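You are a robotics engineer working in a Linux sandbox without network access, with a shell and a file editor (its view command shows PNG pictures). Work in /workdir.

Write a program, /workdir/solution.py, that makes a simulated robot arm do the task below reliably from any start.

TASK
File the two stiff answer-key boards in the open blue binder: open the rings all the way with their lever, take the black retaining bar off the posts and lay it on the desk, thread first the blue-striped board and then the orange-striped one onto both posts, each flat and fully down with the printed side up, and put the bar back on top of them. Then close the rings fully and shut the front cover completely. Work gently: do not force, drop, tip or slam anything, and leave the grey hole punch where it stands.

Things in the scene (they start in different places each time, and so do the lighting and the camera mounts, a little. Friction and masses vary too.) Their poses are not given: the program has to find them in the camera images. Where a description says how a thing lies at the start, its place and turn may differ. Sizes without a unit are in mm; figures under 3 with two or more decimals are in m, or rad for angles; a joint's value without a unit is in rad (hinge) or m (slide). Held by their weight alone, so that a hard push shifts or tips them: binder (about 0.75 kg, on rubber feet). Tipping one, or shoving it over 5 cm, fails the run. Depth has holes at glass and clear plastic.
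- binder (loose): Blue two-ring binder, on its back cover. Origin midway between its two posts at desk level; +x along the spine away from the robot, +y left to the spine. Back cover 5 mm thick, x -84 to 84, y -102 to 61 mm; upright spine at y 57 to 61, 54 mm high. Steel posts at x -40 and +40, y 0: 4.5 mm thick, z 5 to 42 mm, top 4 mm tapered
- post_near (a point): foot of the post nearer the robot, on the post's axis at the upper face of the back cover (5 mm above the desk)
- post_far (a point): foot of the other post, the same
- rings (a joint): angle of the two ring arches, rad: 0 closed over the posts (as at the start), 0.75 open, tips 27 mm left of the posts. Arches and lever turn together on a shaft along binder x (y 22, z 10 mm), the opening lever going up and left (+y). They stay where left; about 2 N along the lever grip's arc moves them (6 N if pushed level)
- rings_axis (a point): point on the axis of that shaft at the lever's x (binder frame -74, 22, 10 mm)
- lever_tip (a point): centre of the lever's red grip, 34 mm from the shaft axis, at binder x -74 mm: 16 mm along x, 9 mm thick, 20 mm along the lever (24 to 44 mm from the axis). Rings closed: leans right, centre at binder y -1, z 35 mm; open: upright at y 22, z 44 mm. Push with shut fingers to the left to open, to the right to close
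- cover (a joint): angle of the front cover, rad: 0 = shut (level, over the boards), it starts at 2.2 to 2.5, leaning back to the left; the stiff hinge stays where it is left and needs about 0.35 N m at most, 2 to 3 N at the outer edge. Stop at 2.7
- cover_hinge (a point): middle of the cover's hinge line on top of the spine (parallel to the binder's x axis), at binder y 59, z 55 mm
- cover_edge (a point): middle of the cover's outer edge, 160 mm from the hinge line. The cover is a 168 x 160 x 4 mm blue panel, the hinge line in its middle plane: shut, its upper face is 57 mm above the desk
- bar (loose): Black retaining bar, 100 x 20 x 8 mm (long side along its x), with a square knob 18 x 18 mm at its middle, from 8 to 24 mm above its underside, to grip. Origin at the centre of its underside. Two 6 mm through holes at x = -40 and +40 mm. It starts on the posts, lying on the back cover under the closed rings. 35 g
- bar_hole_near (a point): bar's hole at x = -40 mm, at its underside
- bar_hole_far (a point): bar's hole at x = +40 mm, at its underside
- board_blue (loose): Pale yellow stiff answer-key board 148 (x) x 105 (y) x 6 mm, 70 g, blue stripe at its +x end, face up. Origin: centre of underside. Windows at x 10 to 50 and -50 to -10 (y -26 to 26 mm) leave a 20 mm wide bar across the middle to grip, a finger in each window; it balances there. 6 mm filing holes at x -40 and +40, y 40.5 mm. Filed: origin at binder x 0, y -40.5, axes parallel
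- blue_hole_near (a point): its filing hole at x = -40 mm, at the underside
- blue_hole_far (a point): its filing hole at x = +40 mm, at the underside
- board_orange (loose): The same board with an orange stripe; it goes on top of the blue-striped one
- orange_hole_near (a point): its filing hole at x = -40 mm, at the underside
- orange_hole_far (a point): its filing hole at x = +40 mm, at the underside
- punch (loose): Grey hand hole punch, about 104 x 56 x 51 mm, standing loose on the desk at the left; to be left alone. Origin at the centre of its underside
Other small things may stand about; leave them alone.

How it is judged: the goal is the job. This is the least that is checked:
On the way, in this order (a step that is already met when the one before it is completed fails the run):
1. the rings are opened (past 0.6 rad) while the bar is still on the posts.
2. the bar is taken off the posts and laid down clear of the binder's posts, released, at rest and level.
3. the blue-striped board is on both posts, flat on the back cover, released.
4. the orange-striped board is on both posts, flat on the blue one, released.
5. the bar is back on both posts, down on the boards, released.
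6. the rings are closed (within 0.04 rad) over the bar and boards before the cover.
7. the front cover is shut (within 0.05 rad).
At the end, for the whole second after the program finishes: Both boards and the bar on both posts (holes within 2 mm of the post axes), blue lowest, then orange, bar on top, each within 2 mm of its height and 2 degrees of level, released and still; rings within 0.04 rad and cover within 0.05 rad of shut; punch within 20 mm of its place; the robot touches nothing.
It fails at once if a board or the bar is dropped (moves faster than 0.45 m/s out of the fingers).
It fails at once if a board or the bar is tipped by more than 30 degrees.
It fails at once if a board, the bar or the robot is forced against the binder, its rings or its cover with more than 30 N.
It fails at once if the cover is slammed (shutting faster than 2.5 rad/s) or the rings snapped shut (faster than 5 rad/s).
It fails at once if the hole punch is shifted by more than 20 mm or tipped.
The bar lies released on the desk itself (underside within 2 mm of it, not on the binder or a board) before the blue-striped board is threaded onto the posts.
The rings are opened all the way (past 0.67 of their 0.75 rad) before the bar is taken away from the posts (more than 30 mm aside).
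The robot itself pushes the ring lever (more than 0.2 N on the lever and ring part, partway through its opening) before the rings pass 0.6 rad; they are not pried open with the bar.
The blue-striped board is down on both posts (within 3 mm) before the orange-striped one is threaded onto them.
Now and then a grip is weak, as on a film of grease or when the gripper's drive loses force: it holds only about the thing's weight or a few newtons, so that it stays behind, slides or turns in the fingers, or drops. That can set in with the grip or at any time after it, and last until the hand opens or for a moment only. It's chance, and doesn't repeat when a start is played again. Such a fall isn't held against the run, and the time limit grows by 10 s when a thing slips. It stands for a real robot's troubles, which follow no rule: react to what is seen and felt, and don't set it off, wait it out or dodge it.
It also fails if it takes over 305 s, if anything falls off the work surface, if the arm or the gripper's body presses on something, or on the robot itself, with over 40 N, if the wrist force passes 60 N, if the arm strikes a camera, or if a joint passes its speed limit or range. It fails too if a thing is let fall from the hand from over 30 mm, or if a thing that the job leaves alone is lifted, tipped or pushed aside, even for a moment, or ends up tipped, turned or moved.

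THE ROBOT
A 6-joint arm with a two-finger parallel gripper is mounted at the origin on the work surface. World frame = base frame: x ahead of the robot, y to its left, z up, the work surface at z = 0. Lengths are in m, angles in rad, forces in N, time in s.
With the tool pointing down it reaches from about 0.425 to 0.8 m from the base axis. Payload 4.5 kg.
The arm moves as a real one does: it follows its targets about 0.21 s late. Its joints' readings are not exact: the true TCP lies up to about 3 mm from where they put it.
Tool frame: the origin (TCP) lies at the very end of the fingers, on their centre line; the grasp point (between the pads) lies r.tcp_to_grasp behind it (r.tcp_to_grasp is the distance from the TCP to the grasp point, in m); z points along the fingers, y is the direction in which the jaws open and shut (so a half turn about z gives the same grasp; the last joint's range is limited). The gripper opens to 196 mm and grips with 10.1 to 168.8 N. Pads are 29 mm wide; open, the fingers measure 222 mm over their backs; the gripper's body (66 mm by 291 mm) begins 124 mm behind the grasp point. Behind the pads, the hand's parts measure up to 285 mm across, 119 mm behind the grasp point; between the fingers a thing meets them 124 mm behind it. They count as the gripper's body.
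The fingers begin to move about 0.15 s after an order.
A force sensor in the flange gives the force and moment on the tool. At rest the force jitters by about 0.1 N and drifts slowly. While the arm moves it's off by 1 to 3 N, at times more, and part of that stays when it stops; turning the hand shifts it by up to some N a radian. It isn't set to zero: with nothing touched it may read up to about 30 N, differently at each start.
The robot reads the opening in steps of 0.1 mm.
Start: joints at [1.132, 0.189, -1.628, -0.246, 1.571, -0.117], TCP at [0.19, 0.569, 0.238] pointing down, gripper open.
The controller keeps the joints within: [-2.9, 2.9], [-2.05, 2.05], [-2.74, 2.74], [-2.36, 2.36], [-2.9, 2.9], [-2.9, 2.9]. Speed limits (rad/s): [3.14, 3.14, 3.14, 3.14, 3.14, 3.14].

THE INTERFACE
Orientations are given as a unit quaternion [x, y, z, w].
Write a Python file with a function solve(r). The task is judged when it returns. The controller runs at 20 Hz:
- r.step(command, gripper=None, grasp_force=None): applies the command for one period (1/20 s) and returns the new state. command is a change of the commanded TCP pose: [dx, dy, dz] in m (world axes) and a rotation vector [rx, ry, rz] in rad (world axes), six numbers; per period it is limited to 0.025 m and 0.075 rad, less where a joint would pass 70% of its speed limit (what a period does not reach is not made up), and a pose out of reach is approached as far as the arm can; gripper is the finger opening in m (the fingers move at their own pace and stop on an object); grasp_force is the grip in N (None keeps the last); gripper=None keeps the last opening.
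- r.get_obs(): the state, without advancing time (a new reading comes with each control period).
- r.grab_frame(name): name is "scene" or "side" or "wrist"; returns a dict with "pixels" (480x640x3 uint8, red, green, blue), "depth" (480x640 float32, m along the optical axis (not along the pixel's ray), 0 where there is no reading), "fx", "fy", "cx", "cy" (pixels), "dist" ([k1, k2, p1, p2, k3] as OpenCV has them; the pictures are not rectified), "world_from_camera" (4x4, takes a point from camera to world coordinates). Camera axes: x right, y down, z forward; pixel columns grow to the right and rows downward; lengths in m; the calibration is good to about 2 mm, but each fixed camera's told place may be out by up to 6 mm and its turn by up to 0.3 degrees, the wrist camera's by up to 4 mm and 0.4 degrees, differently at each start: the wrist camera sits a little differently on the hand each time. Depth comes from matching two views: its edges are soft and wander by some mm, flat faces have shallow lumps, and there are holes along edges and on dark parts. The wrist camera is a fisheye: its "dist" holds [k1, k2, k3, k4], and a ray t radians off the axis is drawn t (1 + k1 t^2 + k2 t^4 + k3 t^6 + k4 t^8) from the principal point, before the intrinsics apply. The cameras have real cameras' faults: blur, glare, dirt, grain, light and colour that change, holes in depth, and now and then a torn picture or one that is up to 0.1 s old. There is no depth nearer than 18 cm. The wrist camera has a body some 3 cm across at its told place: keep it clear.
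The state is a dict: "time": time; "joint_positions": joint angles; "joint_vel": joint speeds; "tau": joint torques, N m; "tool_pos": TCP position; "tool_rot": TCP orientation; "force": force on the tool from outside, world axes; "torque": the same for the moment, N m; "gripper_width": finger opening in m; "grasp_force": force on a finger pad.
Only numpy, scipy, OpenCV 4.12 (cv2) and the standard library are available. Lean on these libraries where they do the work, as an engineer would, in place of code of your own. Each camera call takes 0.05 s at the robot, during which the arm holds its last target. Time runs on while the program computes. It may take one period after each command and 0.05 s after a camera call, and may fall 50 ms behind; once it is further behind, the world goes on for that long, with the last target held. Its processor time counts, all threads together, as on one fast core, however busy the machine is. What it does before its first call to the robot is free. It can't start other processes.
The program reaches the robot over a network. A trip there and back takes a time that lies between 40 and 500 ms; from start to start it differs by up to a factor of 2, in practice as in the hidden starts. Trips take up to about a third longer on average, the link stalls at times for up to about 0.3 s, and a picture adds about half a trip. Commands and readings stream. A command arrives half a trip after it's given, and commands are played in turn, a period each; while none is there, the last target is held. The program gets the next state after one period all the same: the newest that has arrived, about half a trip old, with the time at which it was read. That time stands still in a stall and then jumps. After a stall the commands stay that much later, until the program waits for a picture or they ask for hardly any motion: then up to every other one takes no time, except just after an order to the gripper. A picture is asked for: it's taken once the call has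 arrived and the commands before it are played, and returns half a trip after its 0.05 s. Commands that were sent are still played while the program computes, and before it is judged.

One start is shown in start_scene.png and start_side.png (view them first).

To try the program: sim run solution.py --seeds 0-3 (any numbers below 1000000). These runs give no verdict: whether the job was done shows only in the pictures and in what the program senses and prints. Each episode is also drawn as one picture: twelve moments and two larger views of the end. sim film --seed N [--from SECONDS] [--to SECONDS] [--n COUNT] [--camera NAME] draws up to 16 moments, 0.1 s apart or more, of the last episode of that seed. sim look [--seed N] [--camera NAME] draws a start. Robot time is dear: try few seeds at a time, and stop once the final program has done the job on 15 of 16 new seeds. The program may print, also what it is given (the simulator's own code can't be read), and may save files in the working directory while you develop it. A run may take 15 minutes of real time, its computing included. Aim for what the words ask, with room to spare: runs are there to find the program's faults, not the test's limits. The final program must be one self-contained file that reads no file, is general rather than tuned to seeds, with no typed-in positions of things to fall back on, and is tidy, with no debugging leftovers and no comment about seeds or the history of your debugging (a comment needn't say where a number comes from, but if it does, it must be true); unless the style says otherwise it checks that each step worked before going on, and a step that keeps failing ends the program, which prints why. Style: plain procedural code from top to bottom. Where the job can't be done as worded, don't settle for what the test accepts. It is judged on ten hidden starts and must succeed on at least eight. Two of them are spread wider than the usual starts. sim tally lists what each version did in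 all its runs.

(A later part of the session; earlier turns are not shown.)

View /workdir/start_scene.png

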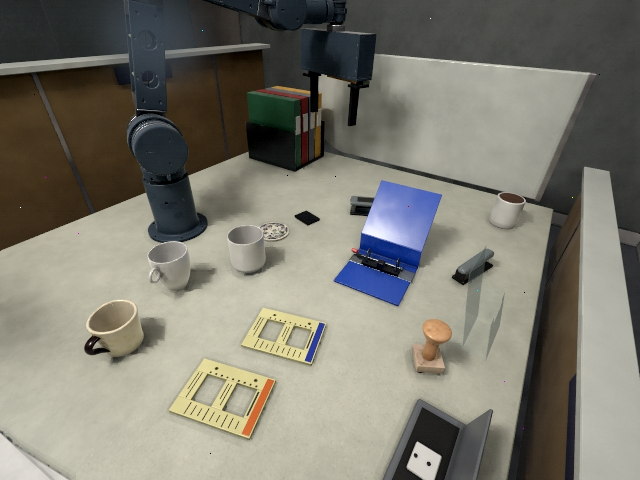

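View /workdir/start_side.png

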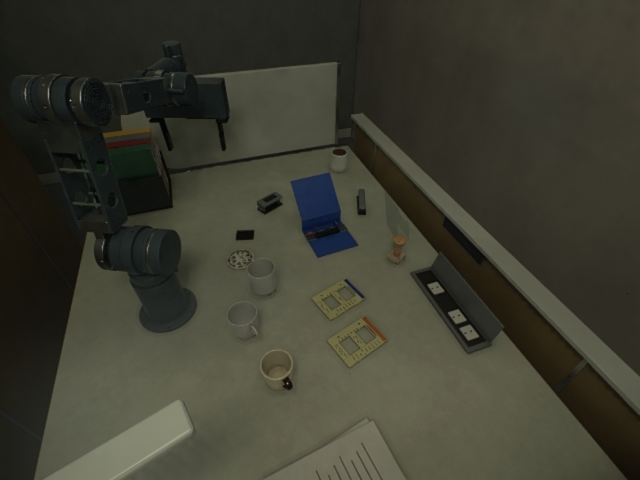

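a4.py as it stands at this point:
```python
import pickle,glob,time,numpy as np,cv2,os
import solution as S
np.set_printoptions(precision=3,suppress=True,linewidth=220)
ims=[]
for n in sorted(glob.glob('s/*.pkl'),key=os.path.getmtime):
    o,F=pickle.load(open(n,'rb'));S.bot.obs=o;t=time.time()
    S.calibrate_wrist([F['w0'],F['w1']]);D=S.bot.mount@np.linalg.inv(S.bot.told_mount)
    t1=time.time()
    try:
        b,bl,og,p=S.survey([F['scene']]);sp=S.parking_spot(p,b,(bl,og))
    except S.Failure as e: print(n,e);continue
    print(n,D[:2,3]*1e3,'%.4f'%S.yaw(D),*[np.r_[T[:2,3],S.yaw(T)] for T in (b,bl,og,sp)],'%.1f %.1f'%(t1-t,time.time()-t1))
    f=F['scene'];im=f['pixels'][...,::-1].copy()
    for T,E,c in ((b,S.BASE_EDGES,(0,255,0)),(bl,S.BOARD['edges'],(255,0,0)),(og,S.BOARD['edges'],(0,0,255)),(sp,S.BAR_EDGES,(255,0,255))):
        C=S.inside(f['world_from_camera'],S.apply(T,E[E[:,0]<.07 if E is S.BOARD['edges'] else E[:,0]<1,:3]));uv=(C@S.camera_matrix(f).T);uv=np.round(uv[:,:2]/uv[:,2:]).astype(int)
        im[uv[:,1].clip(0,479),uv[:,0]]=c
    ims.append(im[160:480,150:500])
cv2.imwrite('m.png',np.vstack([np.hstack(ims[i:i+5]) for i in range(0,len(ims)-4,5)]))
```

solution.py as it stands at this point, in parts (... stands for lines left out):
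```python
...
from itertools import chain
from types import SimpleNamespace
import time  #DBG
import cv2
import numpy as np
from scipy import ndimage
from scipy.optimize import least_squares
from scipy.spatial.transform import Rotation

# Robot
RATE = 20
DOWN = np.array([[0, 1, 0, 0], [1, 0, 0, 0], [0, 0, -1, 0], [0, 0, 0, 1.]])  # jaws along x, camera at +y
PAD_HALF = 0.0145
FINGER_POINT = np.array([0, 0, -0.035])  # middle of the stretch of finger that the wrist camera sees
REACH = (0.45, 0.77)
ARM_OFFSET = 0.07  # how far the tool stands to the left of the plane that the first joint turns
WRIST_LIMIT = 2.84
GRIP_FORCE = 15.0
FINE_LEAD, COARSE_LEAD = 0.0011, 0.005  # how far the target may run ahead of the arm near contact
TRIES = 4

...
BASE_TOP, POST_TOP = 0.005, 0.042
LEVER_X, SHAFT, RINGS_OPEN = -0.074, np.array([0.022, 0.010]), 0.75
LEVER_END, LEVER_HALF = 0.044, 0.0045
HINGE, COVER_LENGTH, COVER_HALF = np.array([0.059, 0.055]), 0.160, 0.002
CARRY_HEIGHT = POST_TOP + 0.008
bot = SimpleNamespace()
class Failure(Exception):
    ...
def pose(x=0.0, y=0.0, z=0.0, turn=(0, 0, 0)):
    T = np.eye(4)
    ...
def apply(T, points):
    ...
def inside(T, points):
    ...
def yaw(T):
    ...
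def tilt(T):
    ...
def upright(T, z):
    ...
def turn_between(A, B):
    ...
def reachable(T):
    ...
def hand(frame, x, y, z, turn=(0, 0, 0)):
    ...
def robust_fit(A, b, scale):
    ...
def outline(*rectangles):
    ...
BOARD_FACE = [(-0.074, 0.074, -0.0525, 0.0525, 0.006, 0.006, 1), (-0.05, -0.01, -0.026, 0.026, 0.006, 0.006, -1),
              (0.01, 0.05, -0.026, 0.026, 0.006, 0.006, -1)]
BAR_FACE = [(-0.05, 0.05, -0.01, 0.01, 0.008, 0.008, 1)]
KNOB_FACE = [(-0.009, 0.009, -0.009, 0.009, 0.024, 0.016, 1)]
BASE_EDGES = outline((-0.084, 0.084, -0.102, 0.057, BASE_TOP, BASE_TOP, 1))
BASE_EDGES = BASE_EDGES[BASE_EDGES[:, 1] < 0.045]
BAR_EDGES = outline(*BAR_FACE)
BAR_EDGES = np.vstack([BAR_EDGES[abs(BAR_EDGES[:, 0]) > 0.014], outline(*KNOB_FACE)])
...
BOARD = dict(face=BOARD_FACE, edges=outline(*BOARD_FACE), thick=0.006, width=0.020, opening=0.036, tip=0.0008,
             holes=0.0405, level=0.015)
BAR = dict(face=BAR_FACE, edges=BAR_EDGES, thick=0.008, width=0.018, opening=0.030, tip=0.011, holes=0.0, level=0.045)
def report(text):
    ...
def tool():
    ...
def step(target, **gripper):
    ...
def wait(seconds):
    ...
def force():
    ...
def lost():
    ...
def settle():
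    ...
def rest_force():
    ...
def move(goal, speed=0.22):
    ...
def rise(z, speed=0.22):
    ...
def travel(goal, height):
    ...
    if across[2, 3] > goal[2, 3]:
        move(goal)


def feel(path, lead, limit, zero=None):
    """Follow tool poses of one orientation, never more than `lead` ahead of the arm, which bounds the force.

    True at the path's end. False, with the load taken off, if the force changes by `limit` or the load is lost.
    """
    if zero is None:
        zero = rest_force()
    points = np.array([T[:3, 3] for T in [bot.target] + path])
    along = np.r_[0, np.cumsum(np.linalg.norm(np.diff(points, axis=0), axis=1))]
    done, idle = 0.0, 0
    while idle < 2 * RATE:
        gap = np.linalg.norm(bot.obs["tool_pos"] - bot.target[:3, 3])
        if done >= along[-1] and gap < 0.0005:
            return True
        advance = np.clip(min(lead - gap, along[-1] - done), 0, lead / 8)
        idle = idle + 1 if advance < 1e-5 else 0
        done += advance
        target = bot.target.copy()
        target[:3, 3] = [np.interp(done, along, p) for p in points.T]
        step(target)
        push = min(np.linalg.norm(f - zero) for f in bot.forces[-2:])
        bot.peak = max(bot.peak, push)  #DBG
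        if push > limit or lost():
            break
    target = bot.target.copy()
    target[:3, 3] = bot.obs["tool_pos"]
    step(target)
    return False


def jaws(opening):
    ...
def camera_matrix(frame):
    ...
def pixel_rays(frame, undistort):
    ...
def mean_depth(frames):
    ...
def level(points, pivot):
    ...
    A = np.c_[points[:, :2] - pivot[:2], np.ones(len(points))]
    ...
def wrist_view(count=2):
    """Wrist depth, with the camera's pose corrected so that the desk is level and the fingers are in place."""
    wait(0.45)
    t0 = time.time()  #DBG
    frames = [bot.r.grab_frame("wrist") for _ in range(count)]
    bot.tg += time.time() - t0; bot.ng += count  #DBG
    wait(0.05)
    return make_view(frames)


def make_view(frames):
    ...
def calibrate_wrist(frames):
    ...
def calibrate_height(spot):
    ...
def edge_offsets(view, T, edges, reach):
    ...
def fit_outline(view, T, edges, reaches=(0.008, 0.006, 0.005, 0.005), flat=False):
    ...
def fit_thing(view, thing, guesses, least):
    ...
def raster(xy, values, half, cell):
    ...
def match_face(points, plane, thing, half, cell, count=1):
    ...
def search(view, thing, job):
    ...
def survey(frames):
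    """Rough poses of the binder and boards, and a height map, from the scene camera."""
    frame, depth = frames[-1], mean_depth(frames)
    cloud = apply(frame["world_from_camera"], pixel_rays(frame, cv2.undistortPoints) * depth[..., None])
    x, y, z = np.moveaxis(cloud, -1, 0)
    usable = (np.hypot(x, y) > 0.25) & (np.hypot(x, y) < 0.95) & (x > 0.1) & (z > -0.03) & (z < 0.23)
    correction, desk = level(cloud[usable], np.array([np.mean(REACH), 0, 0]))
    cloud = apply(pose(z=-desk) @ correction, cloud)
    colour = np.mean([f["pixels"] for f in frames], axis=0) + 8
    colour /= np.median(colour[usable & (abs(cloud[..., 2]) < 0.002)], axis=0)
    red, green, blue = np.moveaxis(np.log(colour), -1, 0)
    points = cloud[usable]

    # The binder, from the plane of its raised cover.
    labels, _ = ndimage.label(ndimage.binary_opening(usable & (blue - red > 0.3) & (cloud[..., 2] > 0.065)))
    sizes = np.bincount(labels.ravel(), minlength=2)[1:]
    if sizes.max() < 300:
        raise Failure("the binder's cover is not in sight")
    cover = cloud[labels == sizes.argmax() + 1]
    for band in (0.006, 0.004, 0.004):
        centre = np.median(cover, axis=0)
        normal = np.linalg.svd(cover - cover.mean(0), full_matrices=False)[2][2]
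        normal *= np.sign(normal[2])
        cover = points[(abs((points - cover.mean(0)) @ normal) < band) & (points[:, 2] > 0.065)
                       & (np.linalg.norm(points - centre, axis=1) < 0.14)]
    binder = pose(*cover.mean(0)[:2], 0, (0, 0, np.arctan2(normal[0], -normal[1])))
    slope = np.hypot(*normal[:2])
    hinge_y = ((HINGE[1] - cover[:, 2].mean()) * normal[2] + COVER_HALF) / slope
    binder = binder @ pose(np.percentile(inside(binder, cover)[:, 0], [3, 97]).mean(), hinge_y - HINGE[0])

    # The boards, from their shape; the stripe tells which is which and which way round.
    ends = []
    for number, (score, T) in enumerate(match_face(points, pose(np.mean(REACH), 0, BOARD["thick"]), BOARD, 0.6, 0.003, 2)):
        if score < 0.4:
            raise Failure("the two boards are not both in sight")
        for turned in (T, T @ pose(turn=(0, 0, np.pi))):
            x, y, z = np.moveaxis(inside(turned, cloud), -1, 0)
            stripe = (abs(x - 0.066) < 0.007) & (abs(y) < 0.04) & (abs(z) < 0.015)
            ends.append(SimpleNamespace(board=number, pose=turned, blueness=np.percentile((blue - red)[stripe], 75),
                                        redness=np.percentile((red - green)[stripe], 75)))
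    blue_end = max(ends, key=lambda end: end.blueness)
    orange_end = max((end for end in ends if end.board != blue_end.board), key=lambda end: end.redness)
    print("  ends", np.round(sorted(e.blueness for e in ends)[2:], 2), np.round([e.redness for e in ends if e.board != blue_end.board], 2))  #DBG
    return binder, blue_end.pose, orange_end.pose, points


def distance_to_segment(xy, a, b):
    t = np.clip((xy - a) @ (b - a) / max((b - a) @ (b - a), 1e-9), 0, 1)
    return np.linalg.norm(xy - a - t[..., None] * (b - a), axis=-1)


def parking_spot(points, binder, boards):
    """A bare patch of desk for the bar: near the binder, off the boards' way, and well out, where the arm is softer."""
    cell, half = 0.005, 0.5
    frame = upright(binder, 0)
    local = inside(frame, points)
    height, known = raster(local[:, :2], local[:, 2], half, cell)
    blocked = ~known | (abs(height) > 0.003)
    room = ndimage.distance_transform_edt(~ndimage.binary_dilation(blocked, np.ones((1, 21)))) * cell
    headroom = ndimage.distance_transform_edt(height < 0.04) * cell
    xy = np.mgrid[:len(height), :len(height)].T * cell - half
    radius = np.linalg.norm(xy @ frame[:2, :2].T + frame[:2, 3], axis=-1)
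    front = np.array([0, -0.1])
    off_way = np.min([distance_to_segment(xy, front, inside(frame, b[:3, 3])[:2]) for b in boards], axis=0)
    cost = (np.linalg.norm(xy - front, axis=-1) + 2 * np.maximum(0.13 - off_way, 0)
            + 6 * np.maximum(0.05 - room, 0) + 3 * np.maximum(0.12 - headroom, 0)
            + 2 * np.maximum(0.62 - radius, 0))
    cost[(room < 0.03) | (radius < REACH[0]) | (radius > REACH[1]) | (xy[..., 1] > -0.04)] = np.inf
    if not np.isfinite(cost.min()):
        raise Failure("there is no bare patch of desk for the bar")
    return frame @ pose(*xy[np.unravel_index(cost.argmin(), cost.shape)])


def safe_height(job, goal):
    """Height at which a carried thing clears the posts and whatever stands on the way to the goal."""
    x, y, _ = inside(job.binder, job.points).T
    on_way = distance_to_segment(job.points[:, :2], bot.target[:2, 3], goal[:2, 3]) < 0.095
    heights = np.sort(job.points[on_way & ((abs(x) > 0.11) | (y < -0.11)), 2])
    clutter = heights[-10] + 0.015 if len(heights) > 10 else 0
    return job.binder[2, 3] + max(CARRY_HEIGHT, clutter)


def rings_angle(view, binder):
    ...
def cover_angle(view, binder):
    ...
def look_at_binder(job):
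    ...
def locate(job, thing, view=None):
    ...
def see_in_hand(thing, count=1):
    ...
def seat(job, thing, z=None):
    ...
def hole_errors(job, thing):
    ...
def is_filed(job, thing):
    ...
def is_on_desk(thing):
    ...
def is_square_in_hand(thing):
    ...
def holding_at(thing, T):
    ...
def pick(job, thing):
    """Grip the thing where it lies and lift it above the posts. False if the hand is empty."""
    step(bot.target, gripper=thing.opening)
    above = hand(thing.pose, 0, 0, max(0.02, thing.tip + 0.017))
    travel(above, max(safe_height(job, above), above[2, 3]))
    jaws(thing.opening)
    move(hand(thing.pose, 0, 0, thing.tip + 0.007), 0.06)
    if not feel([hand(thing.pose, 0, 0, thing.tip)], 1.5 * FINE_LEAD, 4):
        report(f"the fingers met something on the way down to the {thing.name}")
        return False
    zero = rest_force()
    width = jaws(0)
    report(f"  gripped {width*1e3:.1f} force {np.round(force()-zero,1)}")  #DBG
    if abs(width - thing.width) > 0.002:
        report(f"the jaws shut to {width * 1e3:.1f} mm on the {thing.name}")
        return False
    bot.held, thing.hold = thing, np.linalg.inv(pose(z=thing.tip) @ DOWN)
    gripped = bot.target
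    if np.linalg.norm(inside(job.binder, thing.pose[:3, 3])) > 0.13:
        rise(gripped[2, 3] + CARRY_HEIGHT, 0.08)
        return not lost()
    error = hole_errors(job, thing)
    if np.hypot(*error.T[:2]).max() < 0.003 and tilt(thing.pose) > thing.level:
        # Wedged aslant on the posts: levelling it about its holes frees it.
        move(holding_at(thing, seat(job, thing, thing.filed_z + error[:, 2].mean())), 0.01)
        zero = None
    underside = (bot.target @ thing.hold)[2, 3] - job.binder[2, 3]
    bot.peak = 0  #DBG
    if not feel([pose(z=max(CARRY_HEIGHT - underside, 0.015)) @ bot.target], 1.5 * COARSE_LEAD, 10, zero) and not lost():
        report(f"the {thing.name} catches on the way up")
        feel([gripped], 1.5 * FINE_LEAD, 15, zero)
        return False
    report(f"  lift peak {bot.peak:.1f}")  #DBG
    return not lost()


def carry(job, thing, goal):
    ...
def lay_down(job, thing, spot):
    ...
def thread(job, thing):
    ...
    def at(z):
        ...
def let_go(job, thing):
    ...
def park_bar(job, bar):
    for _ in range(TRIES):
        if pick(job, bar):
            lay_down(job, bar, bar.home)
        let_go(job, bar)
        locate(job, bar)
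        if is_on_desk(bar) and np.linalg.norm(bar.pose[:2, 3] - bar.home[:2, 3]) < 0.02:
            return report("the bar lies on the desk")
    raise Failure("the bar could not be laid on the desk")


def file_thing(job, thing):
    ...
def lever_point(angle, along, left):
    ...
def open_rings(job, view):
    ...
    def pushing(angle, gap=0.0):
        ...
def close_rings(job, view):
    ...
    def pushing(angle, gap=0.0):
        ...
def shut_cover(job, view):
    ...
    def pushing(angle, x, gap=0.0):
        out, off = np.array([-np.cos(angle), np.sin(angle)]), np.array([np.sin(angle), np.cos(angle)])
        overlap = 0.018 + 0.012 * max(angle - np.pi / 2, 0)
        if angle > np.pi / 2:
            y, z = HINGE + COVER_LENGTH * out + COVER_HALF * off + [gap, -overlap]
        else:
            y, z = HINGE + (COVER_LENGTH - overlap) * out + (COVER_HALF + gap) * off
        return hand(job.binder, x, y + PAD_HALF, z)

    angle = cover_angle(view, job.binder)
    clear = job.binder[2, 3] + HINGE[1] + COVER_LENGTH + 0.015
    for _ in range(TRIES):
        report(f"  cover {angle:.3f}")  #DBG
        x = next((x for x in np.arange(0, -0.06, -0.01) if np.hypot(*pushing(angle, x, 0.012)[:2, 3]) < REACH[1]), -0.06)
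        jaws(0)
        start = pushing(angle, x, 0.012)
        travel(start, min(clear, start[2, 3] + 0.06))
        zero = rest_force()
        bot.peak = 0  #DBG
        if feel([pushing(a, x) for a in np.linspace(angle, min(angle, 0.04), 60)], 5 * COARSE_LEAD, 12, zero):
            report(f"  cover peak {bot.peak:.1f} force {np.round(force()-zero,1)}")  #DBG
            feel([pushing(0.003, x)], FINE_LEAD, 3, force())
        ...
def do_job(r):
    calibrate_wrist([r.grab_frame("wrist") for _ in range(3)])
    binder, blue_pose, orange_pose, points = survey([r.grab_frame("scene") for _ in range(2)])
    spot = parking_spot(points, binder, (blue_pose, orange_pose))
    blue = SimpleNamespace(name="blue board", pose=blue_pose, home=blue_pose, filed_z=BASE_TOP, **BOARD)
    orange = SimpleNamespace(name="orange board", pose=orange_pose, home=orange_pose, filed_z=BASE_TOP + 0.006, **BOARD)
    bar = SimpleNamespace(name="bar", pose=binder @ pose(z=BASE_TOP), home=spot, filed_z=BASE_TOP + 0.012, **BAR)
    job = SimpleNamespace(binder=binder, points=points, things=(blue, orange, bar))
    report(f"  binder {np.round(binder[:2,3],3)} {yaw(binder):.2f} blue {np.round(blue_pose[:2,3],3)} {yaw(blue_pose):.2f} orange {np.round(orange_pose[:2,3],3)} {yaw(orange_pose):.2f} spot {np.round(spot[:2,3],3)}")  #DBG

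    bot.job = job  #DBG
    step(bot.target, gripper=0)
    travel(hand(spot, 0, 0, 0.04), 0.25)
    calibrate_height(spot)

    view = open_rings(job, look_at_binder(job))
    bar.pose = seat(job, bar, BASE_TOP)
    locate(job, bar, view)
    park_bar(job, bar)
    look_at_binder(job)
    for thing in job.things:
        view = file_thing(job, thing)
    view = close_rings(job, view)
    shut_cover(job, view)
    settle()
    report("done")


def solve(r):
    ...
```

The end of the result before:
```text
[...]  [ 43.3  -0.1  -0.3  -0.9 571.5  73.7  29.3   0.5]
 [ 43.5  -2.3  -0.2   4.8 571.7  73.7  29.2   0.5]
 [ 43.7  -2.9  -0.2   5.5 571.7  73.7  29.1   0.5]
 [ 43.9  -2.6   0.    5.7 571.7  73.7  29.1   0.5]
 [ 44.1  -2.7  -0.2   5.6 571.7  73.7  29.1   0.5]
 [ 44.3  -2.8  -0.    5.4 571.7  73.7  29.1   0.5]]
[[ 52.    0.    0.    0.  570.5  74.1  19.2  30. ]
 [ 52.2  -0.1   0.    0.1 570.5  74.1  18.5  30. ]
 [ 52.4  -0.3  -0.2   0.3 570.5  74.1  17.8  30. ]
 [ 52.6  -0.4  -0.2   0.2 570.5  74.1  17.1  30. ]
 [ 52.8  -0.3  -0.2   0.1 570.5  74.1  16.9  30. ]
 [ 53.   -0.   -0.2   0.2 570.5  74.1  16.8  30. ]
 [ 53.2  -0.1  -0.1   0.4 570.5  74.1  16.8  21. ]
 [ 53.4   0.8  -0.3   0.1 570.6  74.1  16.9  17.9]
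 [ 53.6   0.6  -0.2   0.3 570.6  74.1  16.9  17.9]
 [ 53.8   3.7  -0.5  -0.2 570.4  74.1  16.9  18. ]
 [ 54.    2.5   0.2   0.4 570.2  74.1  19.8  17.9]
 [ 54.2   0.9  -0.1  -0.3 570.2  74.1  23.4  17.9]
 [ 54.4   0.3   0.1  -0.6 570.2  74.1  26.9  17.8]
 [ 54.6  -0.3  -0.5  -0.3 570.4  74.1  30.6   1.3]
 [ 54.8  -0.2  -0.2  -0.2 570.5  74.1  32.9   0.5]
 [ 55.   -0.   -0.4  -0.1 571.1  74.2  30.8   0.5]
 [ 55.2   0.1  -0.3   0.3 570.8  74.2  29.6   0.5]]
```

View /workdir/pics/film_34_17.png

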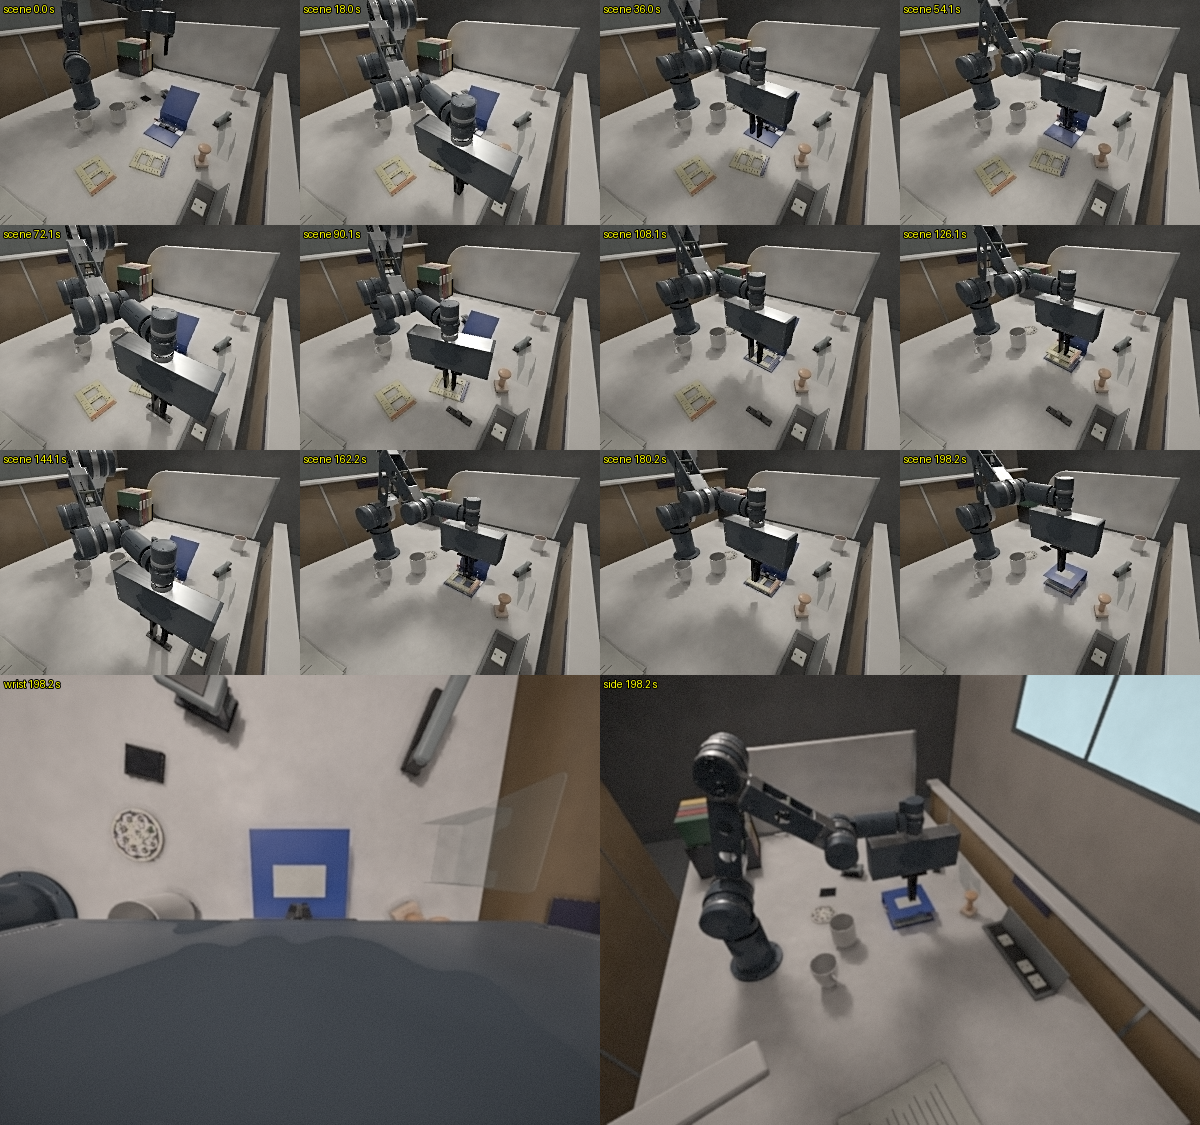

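```bash
cd /workdir; cat > a9.py <<'E'
import pickle,numpy as np,cv2
import solution as S
L,F=pickle.load(open('d/p1.pkl','rb'));o,F0=pickle.load(open('d/p0.pkl','rb'))
G=np.mgrid[.72:.96:.004,-.05:.3:.004,.002:.25:.004].reshape(3,-1).T;ok=np.ones(len(G),bool)
for n,f in [('s',F0['scene']),('s',F0['side'])]+[('w',F[k][0]) for k in('b28','b12','o07','fingw')]:
    C=S.inside(f['world_from_camera'],G);fn=cv2.fisheye.projectPoints if n=='w' else cv2.projectPoints
    uv=fn(C.reshape(-1,1,3),np.zeros(3),np.zeros(3),S.camera_matrix(f),f['dist'])[0].reshape(-1,2).round().astype(int)
    ins=(uv>=0).all(1)&(uv<[640,480]).all(1);h=cv2.medianBlur((f['depth']==0).astype('u1'),3)
    ok[ins]&=h[uv[ins,1],uv[ins,0]]>0
print(G[ok].min(0),G[ok].max(0),ok.sum())
for z in (.02,.06,.1,.12,.13,.14): q=G[ok&(G[:,2]>z)];print(z,len(q) and (q.min(0),q.max(0)))
E
python3 a9.py
```

```text
[ 0.728 -0.038  0.002] [0.952 0.146 0.246] 12566
0.02 (array([ 0.728, -0.038,  0.022]), array([0.952, 0.146, 0.246]))
0.06 (array([ 0.728, -0.038,  0.062]), array([0.952, 0.146, 0.246]))
0.1 (array([ 0.728, -0.038,  0.102]), array([0.952, 0.146, 0.246]))
0.12 (array([ 0.728, -0.038,  0.122]), array([0.952, 0.146, 0.246]))
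0.13 (array([ 0.728, -0.038,  0.134]), array([0.952, 0.146, 0.246]))
0.14 (array([ 0.728, -0.038,  0.142]), array([0.952, 0.146, 0.246]))
```

```bash
cd /workdir; cat >> a9.py <<'E'
from scipy import ndimage
sh=np.mgrid[.72:.96:.004,-.05:.3:.004,.002:.25:.004].shape[1:];lab,k=ndimage.label(ok.reshape(sh));lab=lab.ravel()
for i in np.argsort(-np.bincount(lab)[1:])[:4]+1:
    q=G[lab==i];print(len(q),q.min(0),q.max(0))
q=G[lab==np.bincount(lab)[1:].argmax()+1]
for z in (.02,.06,.1,.12,.13,.14,.15,.16): w=q[abs(q[:,2]-z)<.003];print(z,len(w) and (w.min(0),w.max(0)))
E
python3 a9.py | tail -12
```

```text
12463 [0.804 0.014 0.002] [0.888 0.146 0.182]
71 [ 0.816 -0.018  0.11 ] [0.832 0.006 0.146]
6 [0.796 0.078 0.13 ] [0.796 0.09  0.138]
4 [ 0.728 -0.022  0.23 ] [ 0.728 -0.014  0.234]
0.02 (array([0.836, 0.03 , 0.018]), array([0.888, 0.146, 0.022]))
0.06 (array([0.812, 0.026, 0.058]), array([0.884, 0.146, 0.062]))
0.1 (array([0.808, 0.014, 0.098]), array([0.868, 0.146, 0.102]))
0.12 (array([0.804, 0.022, 0.118]), array([0.852, 0.146, 0.122]))
0.13 (array([0.804, 0.03 , 0.13 ]), array([0.844, 0.146, 0.13 ]))
0.14 (array([0.804, 0.034, 0.138]), array([0.836, 0.146, 0.142]))
0.15 (array([0.804, 0.038, 0.15 ]), array([0.828, 0.146, 0.15 ]))
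0.16 (array([0.804, 0.038, 0.158]), array([0.824, 0.146, 0.162]))
```

```bash
cd /workdir; python3 - <<'E'
exec(open('ed.py').read())
rep('''    target = bot.target.copy()
    target[:3, 3] = bot.obs["tool_pos"]
    step(target)
''','''    target = bot.target.copy()
    target[:3, 3] = bot.obs["tool_pos"]
    if lost():
        target[2, 3] = max(target[2, 3], bot.target[2, 3])  # the shut fingers must not sink onto what they lost
    step(target)
''')
rep("pushing(0.003, x)","pushing(-0.004, x)")
rep("PAD_HALF = 0.0145\n","PAD_HALF = 0.0145\nBODY_HEIGHT, BODY_HALF = 0.135, (0.146, 0.033)  # the gripper's body: over the fingertips; half length and width\n")
rep('''def distance_to_segment''','''def tall_things(frames, points):
    """Points where something may reach up to the gripper's body, counting clear things, which leave holes in depth."""
    frame = frames[-1]
    camera = frame["world_from_camera"]
    holes = ndimage.binary_opening(np.isnan(mean_depth(frames)), np.ones((7, 7)))
    rays = pixel_rays(frame, cv2.undistortPoints)[holes] @ camera[:3, :3].T
    rays = rays[rays[:, 2] < -0.1]
    return np.vstack([points[points[:, 2] > BODY_HEIGHT - 0.02],
                      camera[:3, 3] + rays * (BODY_HEIGHT - camera[2, 3]) / rays[:, 2:]])


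def distance_to_segment''')
between("def parking_spot","def safe_height",'''def parking_spot(points, tall, binder, boards):
    """A bare patch of desk for the bar: near the binder, off the boards' way, and far out, where the arm is softer."""
    cell, half = 0.005, 0.5
    frame = upright(binder, 0)
    local = inside(frame, points)
    height, known = raster(local[:, :2], local[:, 2], half, cell)
    blocked = ~known | (abs(height) > 0.003)
    room = ndimage.distance_transform_edt(~ndimage.binary_dilation(blocked, np.ones((1, 21)))) * cell
    _, overhead = raster(inside(frame, tall)[:, :2], tall[:, 2], half, cell)
    body = [2 * round((size + 0.03) / cell) + 1 for size in BODY_HALF[::-1]]
    cramped = ndimage.maximum_filter(ndimage.binary_opening(overhead, np.ones((4, 4))), body)
    xy = np.mgrid[:len(height), :len(height)].T * cell - half
    radius = np.linalg.norm(xy @ frame[:2, :2].T + frame[:2, 3], axis=-1)
    front = np.array([0, -0.1])
    off_way = np.min([distance_to_segment(xy, front, inside(frame, b[:3, 3])[:2]) for b in boards], axis=0)
    cost = (np.linalg.norm(xy - front, axis=-1) + 2 * np.maximum(0.13 - off_way, 0) + 6 * np.maximum(0.05 - room, 0)
            + 2 * np.maximum(0.62 - radius, 0) + cramped)
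    cost[(room < 0.03) | (radius < REACH[0]) | (radius > REACH[1]) | (xy[..., 1] > -0.04)] = np.inf
    if not np.isfinite(cost.min()):
        raise Failure("there is no bare patch of desk for the bar")
    return frame @ pose(*xy[np.unravel_index(cost.argmin(), cost.shape)])


''')
rep('''    binder, blue_pose, orange_pose, points = survey([r.grab_frame("scene") for _ in range(2)])
    spot = parking_spot(points, binder,''','''    frames = [r.grab_frame("scene") for _ in range(2)]
    binder, blue_pose, orange_pose, points = survey(frames)
    spot = parking_spot(points, tall_things(frames, points), binder,''')
rep('''    wait(0.05)
    return make_view(frames)


def make_view(frames):
''','''    wait(0.05)
''')
rep('''    for number, (score, T) in enumerate(match_face(points, pose(np.mean(REACH), 0, BOARD["thick"]), BOARD, 0.6, 0.003, 2)):
''','''    matches = match_face(points, pose(np.mean(REACH), 0, BOARD["thick"]), BOARD, 0.6, 0.003, 2)
    for number, (score, T) in enumerate(matches):
''')
rep('''    if not feel([pose(z=max(CARRY_HEIGHT - underside, 0.015)) @ bot.target], 1.5 * COARSE_LEAD, 10, zero) and not lost():''','''    top = pose(z=max(CARRY_HEIGHT - underside, 0.015)) @ bot.target
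    if not feel([top], 1.5 * COARSE_LEAD, 10, zero) and not lost():''')
rep('''        x = next((x for x in np.arange(0, -0.06, -0.01) if np.hypot(*pushing(angle, x, 0.012)[:2, 3]) < REACH[1]), -0.06)
''','''        # The middle of the edge, or a place nearer the robot if that is far out.
        x = -np.clip(np.hypot(*pushing(angle, 0, 0.012)[:2, 3]) - REACH[1], 0, 0.06)
''')
rep('''            return report("the bar lies on the desk")''','''            report("the bar lies on the desk")
            return''')
rep('''"""Rough poses of the binder and boards, and a height map, from the scene camera."""''','''"""Rough poses of the binder, the blue and the orange board, and the desk's points, from the scene camera."""''')
rep('''which bounds the force.

    True''','''which bounds the force.

    The force is measured against `zero`, or against its reading at rest. True''')
rep('''True at the path's end. False, with the load taken off, if the force changes by `limit` or the load is lost.''','''True at the path's end. False,
    with the pressure taken off, if the force changes by `limit` or the held thing is lost.''')
save()
E
sed -i 's/sp=S.parking_spot(p,b/sp=S.parking_spot(p,S.tall_things([F["scene"]],p),b/' a4.py; python3 a4.py | grep "^s/" | cut -c1-12,30-140; cp solution.py src.py; grep -v '#DBG' src.py > solution.py; awk 'length>120' solution.py; sed -n '/^def pick/,$p' solution.py
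```

View /workdir/m.png

```text
s/4.6910.pkl0.0041 [ 0.59   0.141 -0.124] [ 0.496 -0.294 -0.244] [ 0.514 -0.114 -0.035] [ 0.686 -0.139 -0.124] 0.2 2.8
s/0.3624.pkl-0.0026 [ 0.551  0.145 -0.094] [ 0.442 -0.33  -0.105] [ 0.526 -0.072  0.175] [ 0.621 -0.173 -0.094] 0.1 2.6
s/4.0080.pkl0.0019 [0.541 0.15  0.028] [ 0.505 -0.321  0.105] [ 0.589 -0.141  0.035] [0.62  0.017 0.028] 0.1 2.8
s/1.2028.pkl0039 [0.573 0.139 0.114] [ 0.559 -0.096  0.105] [ 0.535 -0.291 -0.105] [ 0.682 -0.196  0.114] 0.1 2.5
s/10.2490.pk 0.0056 [ 0.583  0.19  -0.101] [ 0.631 -0.108 -0.105] [ 0.454 -0.288 -0.035] [ 0.612  0.031 -0.101] 0.1 2.6
s/1.9421.pkl-0.0022 [ 0.547  0.2   -0.052] [ 0.436 -0.261 -0.314] [ 0.511 -0.111  0.175] [ 0.614  0.042 -0.052] 0.1 3.1
s/4.2812.pkl0.0030 [ 0.522  0.169 -0.026] [ 0.436 -0.273  0.105] [ 0.55  -0.078  0.175] [ 0.633 -0.179 -0.026] 0.1 2.7
s/2.8119.pkl0.0067 [ 0.567  0.212 -0.074] [ 0.514 -0.156 -0.105] [ 0.469 -0.303 -0.105] [ 0.615  0.048 -0.074] 0.1 2.7
s/0.1721.pkl.0036 [0.55  0.156 0.071] [ 0.46  -0.3   -0.244] [ 0.442 -0.141 -0.244] [ 0.631 -0.003  0.071] 0.1 2.9
s/4.6588.pkl0.0018 [0.607 0.127 0.066] [ 0.385 -0.333 -0.175] [ 0.466 -0.084  0.105] [ 0.682 -0.104  0.066] 0.1 2.9
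s/6.7823.pkl0.0027 [ 0.511  0.168 -0.11 ] [ 0.538 -0.072  0.035] [ 0.472 -0.318  0.035] [ 0.613 -0.18  -0.11 ] 0.1 2.7
s/2.9510.pkl0043 [ 0.566  0.133 -0.087] [ 0.571 -0.093 -0.105] [ 0.532 -0.33   0.035] [ 0.672 -0.207 -0.087] 0.1 2.9
s/3.7187.pkl-0.0005 [ 0.6    0.154 -0.081] [ 0.529 -0.057 -0.035] [ 0.487 -0.291  0.175] [ 0.685 -0.148 -0.081] 0.1 2.6
s/2.5089.pkl0.0008 [ 0.527  0.171 -0.045] [ 0.538 -0.141  0.105] [ 0.472 -0.297  0.035] [ 0.616  0.017 -0.045] 0.1 2.6
s/5.8698.pkl0.0017 [0.624 0.085 0.082] [ 0.523 -0.105  0.035] [ 0.565 -0.261  0.244] [ 0.701 -0.114  0.082] 0.1 2.6
s/1.8535.pkl-0.0006 [ 0.587  0.127 -0.106] [ 0.499 -0.09   0.035] [ 0.472 -0.303  0.035] [ 0.667 -0.153 -0.106] 0.1 2.6
s/5.1883.pkl-0.0001 [ 0.606  0.12  -0.034] [ 0.487 -0.162  0.105] [ 0.478 -0.351  0.384] [ 0.682 -0.157 -0.034] 0.1 2.8
s/11.2671.pk -0.0013 [ 0.574  0.076 -0.021] [ 0.61  -0.147  0.244] [ 0.46  -0.315 -0.244] [ 0.697 -0.241 -0.021] 0.1 3.0
s/5.0168.pkl-0.0026 [ 0.551  0.158 -0.094] [ 0.538 -0.138  0.244] [ 0.493 -0.324 -0.384] [ 0.626 -0.005 -0.094] 0.1 3.3
s/4.0303.pkl.0059 [ 0.554  0.221 -0.105] [ 0.466 -0.069  0.035] [ 0.502 -0.291 -0.035] [ 0.614  0.024 -0.105] 0.1 2.9
def pick(job, thing):
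    """Grip the thing where it lies and lift it above the posts. False if the hand is empty."""
    step(bot.target, gripper=thing.opening)
    above = hand(thing.pose, 0, 0, max(0.02, thing.tip + 0.017))
    travel(above, max(safe_height(job, above), above[2, 3]))
    jaws(thing.opening)
    move(hand(thing.pose, 0, 0, thing.tip + 0.007), 0.06)
    if not feel([hand(thing.pose, 0, 0, thing.tip)], 1.5 * FINE_LEAD, 4):
        report(f"the fingers met something on the way down to the {thing.name}")
        return False
    zero = rest_force()
    width = jaws(0)
    if abs(width - thing.width) > 0.002:
        report(f"the jaws shut to {width * 1e3:.1f} mm on the {thing.name}")
        return False
    bot.held, thing.hold = thing, np.linalg.inv(pose(z=thing.tip) @ DOWN)
    gripped = bot.target
    if np.linalg.norm(inside(job.binder, thing.pose[:3, 3])) > 0.13:
        rise(gripped[2, 3] + CARRY_HEIGHT, 0.08)
        return not lost()
    error = hole_errors(job, thing)
    if np.hypot(*error.T[:2]).max() < 0.003 and tilt(thing.pose) > thing.level:
        # Wedged aslant on the posts: levelling it about its holes frees it.
        move(holding_at(thing, seat(job, thing, thing.filed_z + error[:, 2].mean())), 0.01)
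        zero = None
    underside = (bot.target @ thing.hold)[2, 3] - job.binder[2, 3]
    top = pose(z=max(CARRY_HEIGHT - underside, 0.015)) @ bot.target
    if not feel([top], 1.5 * COARSE_LEAD, 10, zero) and not lost():
        report(f"the {thing.name} catches on the way up")
        feel([gripped], 1.5 * FINE_LEAD, 15, zero)
        return False
    return not lost()


def carry(job, thing, goal):
    """Carry the thing, level, to above the goal. False if it is no longer in the fingers."""
    height = safe_height(job, goal)
    here = bot.target @ thing.hold
    if here[2, 3] < height - 0.002 or tilt(here) > 0.03:
        move(holding_at(thing, upright(here, max(height, here[2, 3]))), 0.1)
    move(holding_at(thing, upright(goal, height)), 0.16)
    return not lost()


def lay_down(job, thing, spot):
    """Set the held thing on the desk at a spot."""
    if not carry(job, thing, spot):
        return
    desk = wrist_view(1).desk
    move(holding_at(thing, upright(spot, desk + 0.022)), 0.08)
    if see_in_hand(thing):
        fingertips = holding_at(thing, upright(spot, 0))
        margin = max(0.0, PAD_HALF * np.sin(tilt(fingertips)) - fingertips[2, 3])
        move(holding_at(thing, upright(spot, desk + margin + 0.004)), 0.05)
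    feel([holding_at(thing, upright(spot, desk - 0.0003))], FINE_LEAD, 2.5)


def thread(job, thing):
    """Lower the held thing onto the posts. False if it has to be set down and gripped anew."""
    def at(z):
        return holding_at(thing, seat(job, thing, z))

    if not (see_in_hand(thing) and is_square_in_hand(thing) and carry(job, thing, seat(job, thing))):
        return False
    for _ in range(2):
        if not (see_in_hand(thing, 3) and is_square_in_hand(thing)):
            return False
        move(at(POST_TOP + 0.0018), 0.04)
        zero, aimed = rest_force(), thing.hold
        entered = feel([at(POST_TOP - 0.005)], FINE_LEAD, 5, zero)
        # In a weak grip the posts can push the thing aside without any force to feel, so look as well.
        entered = (entered and see_in_hand(thing) and np.linalg.norm(turn_between(aimed, thing.hold)) < 0.07
                   and abs(thing.hold[2, 3] - aimed[2, 3]) < 0.003)
        thing.hold = aimed
        if entered and feel([at(thing.filed_z + 0.005)], COARSE_LEAD, 10, zero):
            feel([at(thing.filed_z)], FINE_LEAD, 2.5, force())
            return True
        if lost():
            return False
        report(f"the {thing.name} does not go onto the posts")
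        move(at(CARRY_HEIGHT), 0.03)
    return False


def let_go(job, thing):
    """Open the jaws, lift the hand clear, and note where the thing should be. True if it had slipped out."""
    rise(bot.target[2, 3] + 0.0004)  # unloads the fingertips, which would drag the binder as they part
    settle()
    slipped = lost()
    if bot.held is not None:
        thing.pose = (bot.lost_at if slipped else bot.target) @ thing.hold
    bot.held = bot.lost_at = None
    if slipped:
        report(f"the {thing.name} slipped out of the fingers")
        thing.pose = upright(thing.pose, job.binder[2, 3])
        rise(job.binder[2, 3] + CARRY_HEIGHT + 0.025, 0.1)
    jaws(thing.opening)
    rise(job.binder[2, 3] + CARRY_HEIGHT + thing.tip, 0.1)
    return slipped


def park_bar(job, bar):
    for _ in range(TRIES):
        if pick(job, bar):
            lay_down(job, bar, bar.home)
        let_go(job, bar)
        locate(job, bar)
        if is_on_desk(bar) and np.linalg.norm(bar.pose[:2, 3] - bar.home[:2, 3]) < 0.02:
            report("the bar lies on the desk")
            return
    raise Failure("the bar could not be laid on the desk")


def file_thing(job, thing):
    locate(job, thing)
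    for _ in range(TRIES):
        if is_on_desk(thing):
            thing.home = thing.pose
        picked = pick(job, thing)
        if picked and not thread(job, thing) and not lost():
            report(f"setting the {thing.name} down to grip it anew")
            lay_down(job, thing, thing.home)
        slipped = let_go(job, thing)
        # A thing that has fallen may hide the binder's edges, so the binder keeps its pose then.
        view = look_at_binder(job) if picked and not slipped else None
        locate(job, thing, view)
        if is_filed(job, thing):
            report(f"the {thing.name} is filed")
            return view or look_at_binder(job)
    raise Failure(f"the {thing.name} could not be filed")


# ---------------------------------------------------------------- lever and cover

def lever_point(angle, along, left):
    """(y, z) in the binder's frame of a point fixed to the lever."""
    lean = RINGS_OPEN - angle
    return SHAFT + along * np.array([-np.sin(lean), np.cos(lean)]) + left * np.array([np.cos(lean), np.sin(lean)])


def open_rings(job, view):
    """Push the lever's outer corner with the side of the shut fingers, which rise with it."""
    def pushing(angle, gap=0.0):
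        y, z = lever_point(angle, LEVER_END, -LEVER_HALF)
        return hand(job.binder, LEVER_X, y - PAD_HALF - gap, z - 0.012 + 0.006 * angle)

    angle = rings_angle(view, job.binder)
    for attempt in range(TRIES):
        jaws(0)
        start = pushing(angle, 0.005)
        travel(start, start[2, 3] + 0.02)
        zero = rest_force()
        if feel([pushing(a) for a in np.linspace(angle, max(angle, 0.66), 12)], COARSE_LEAD, 12, zero):
            feel([pushing(RINGS_OPEN + 0.01 + 0.02 * attempt)], FINE_LEAD, 6, zero)
        move(bot.target @ pose(x=-0.006), 0.04)
        view = look_at_binder(job)
        angle = rings_angle(view, job.binder)
        report(f"rings at {angle:.2f} rad")
        if angle > RINGS_OPEN - 0.04:
            return view
    raise Failure("the rings do not open fully")


def close_rings(job, view):
    """Push the lever over with the fingers leaning right, so that they fit between it and the spine."""
    lean, along = 0.6, 0.037

    def pushing(angle, gap=0.0):
        overhang = (LEVER_END - along) * np.tan(max(lean - (RINGS_OPEN - angle), 0))
        y, z = lever_point(angle, along, LEVER_HALF + overhang + gap)
        return hand(job.binder, LEVER_X, y, z, (lean, 0, 0)) @ pose(x=PAD_HALF)

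    for attempt in range(TRIES):
        angle = rings_angle(view, job.binder)
        jaws(0)
        start = pushing(angle, 0.003)
        travel(pose(z=0.008) @ start, job.binder[2, 3] + 0.085)
        zero = rest_force()
        if feel([start] + [pushing(a) for a in np.linspace(angle, min(angle, 0.1), 12)], COARSE_LEAD, 12, zero):
            feel([pushing(0), pushing(-0.06 - 0.02 * attempt)], FINE_LEAD, 5, zero)
        rise(job.binder[2, 3] + 0.085, 0.08)
        view = look_at_binder(job)
        angle = rings_angle(view, job.binder)
        report(f"rings at {angle:.2f} rad")
        if angle < 0.025:
            return view
    raise Failure("the rings do not close fully")


def shut_cover(job, view):
    """Push the cover's edge up and over with the side of the fingers, then press it down with their tips."""
    def pushing(angle, x, gap=0.0):
        out, off = np.array([-np.cos(angle), np.sin(angle)]), np.array([np.sin(angle), np.cos(angle)])
        overlap = 0.018 + 0.012 * max(angle - np.pi / 2, 0)
        if angle > np.pi / 2:
            y, z = HINGE + COVER_LENGTH * out + COVER_HALF * off + [gap, -overlap]
        else:
            y, z = HINGE + (COVER_LENGTH - overlap) * out + (COVER_HALF + gap) * off
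        return hand(job.binder, x, y + PAD_HALF, z)

    angle = cover_angle(view, job.binder)
    clear = job.binder[2, 3] + HINGE[1] + COVER_LENGTH + 0.015
    for _ in range(TRIES):
        # The middle of the edge, or a place nearer the robot if that is far out.
        x = -np.clip(np.hypot(*pushing(angle, 0, 0.012)[:2, 3]) - REACH[1], 0, 0.06)
        jaws(0)
        start = pushing(angle, x, 0.012)
        travel(start, min(clear, start[2, 3] + 0.06))
        zero = rest_force()
        if feel([pushing(a, x) for a in np.linspace(angle, min(angle, 0.04), 60)], 5 * COARSE_LEAD, 12, zero):
            feel([pushing(-0.004, x)], FINE_LEAD, 3, force())
        move(pose(z=0.05) @ bot.target, 0.1)
        angle = cover_angle(wrist_view(), job.binder)
        report(f"cover at {angle:.3f} rad")
        if angle < 0.025:
            return
    raise Failure("the cover does not shut")


# ---------------------------------------------------------------- the job

def do_job(r):
    calibrate_wrist([r.grab_frame("wrist") for _ in range(3)])
    frames = [r.grab_frame("scene") for _ in range(2)]
    binder, blue_pose, orange_pose, points = survey(frames)
    spot = parking_spot(points, tall_things(frames, points), binder, (blue_pose, orange_pose))
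    blue = SimpleNamespace(name="blue board", pose=blue_pose, home=blue_pose, filed_z=BASE_TOP, **BOARD)
    orange = SimpleNamespace(name="orange board", pose=orange_pose, home=orange_pose, filed_z=BASE_TOP + 0.006, **BOARD)
    bar = SimpleNamespace(name="bar", pose=binder @ pose(z=BASE_TOP), home=spot, filed_z=BASE_TOP + 0.012, **BAR)
    job = SimpleNamespace(binder=binder, points=points, things=(blue, orange, bar))

    step(bot.target, gripper=0)
    travel(hand(spot, 0, 0, 0.04), 0.25)
    calibrate_height(spot)

    view = open_rings(job, look_at_binder(job))
    bar.pose = seat(job, bar, BASE_TOP)
    locate(job, bar, view)
    park_bar(job, bar)
    look_at_binder(job)
    for thing in job.things:
        view = file_thing(job, thing)
    view = close_rings(job, view)
    shut_cover(job, view)
    settle()
    report("done")


def solve(r):
    bot.r, bot.obs, bot.forces, bot.held, bot.lost_at = r, r.get_obs(), [], None, None
    bot.target = tool()
    try:
        do_job(r)
    except Failure as failure:
        report(f"giving up: {failure}")
```

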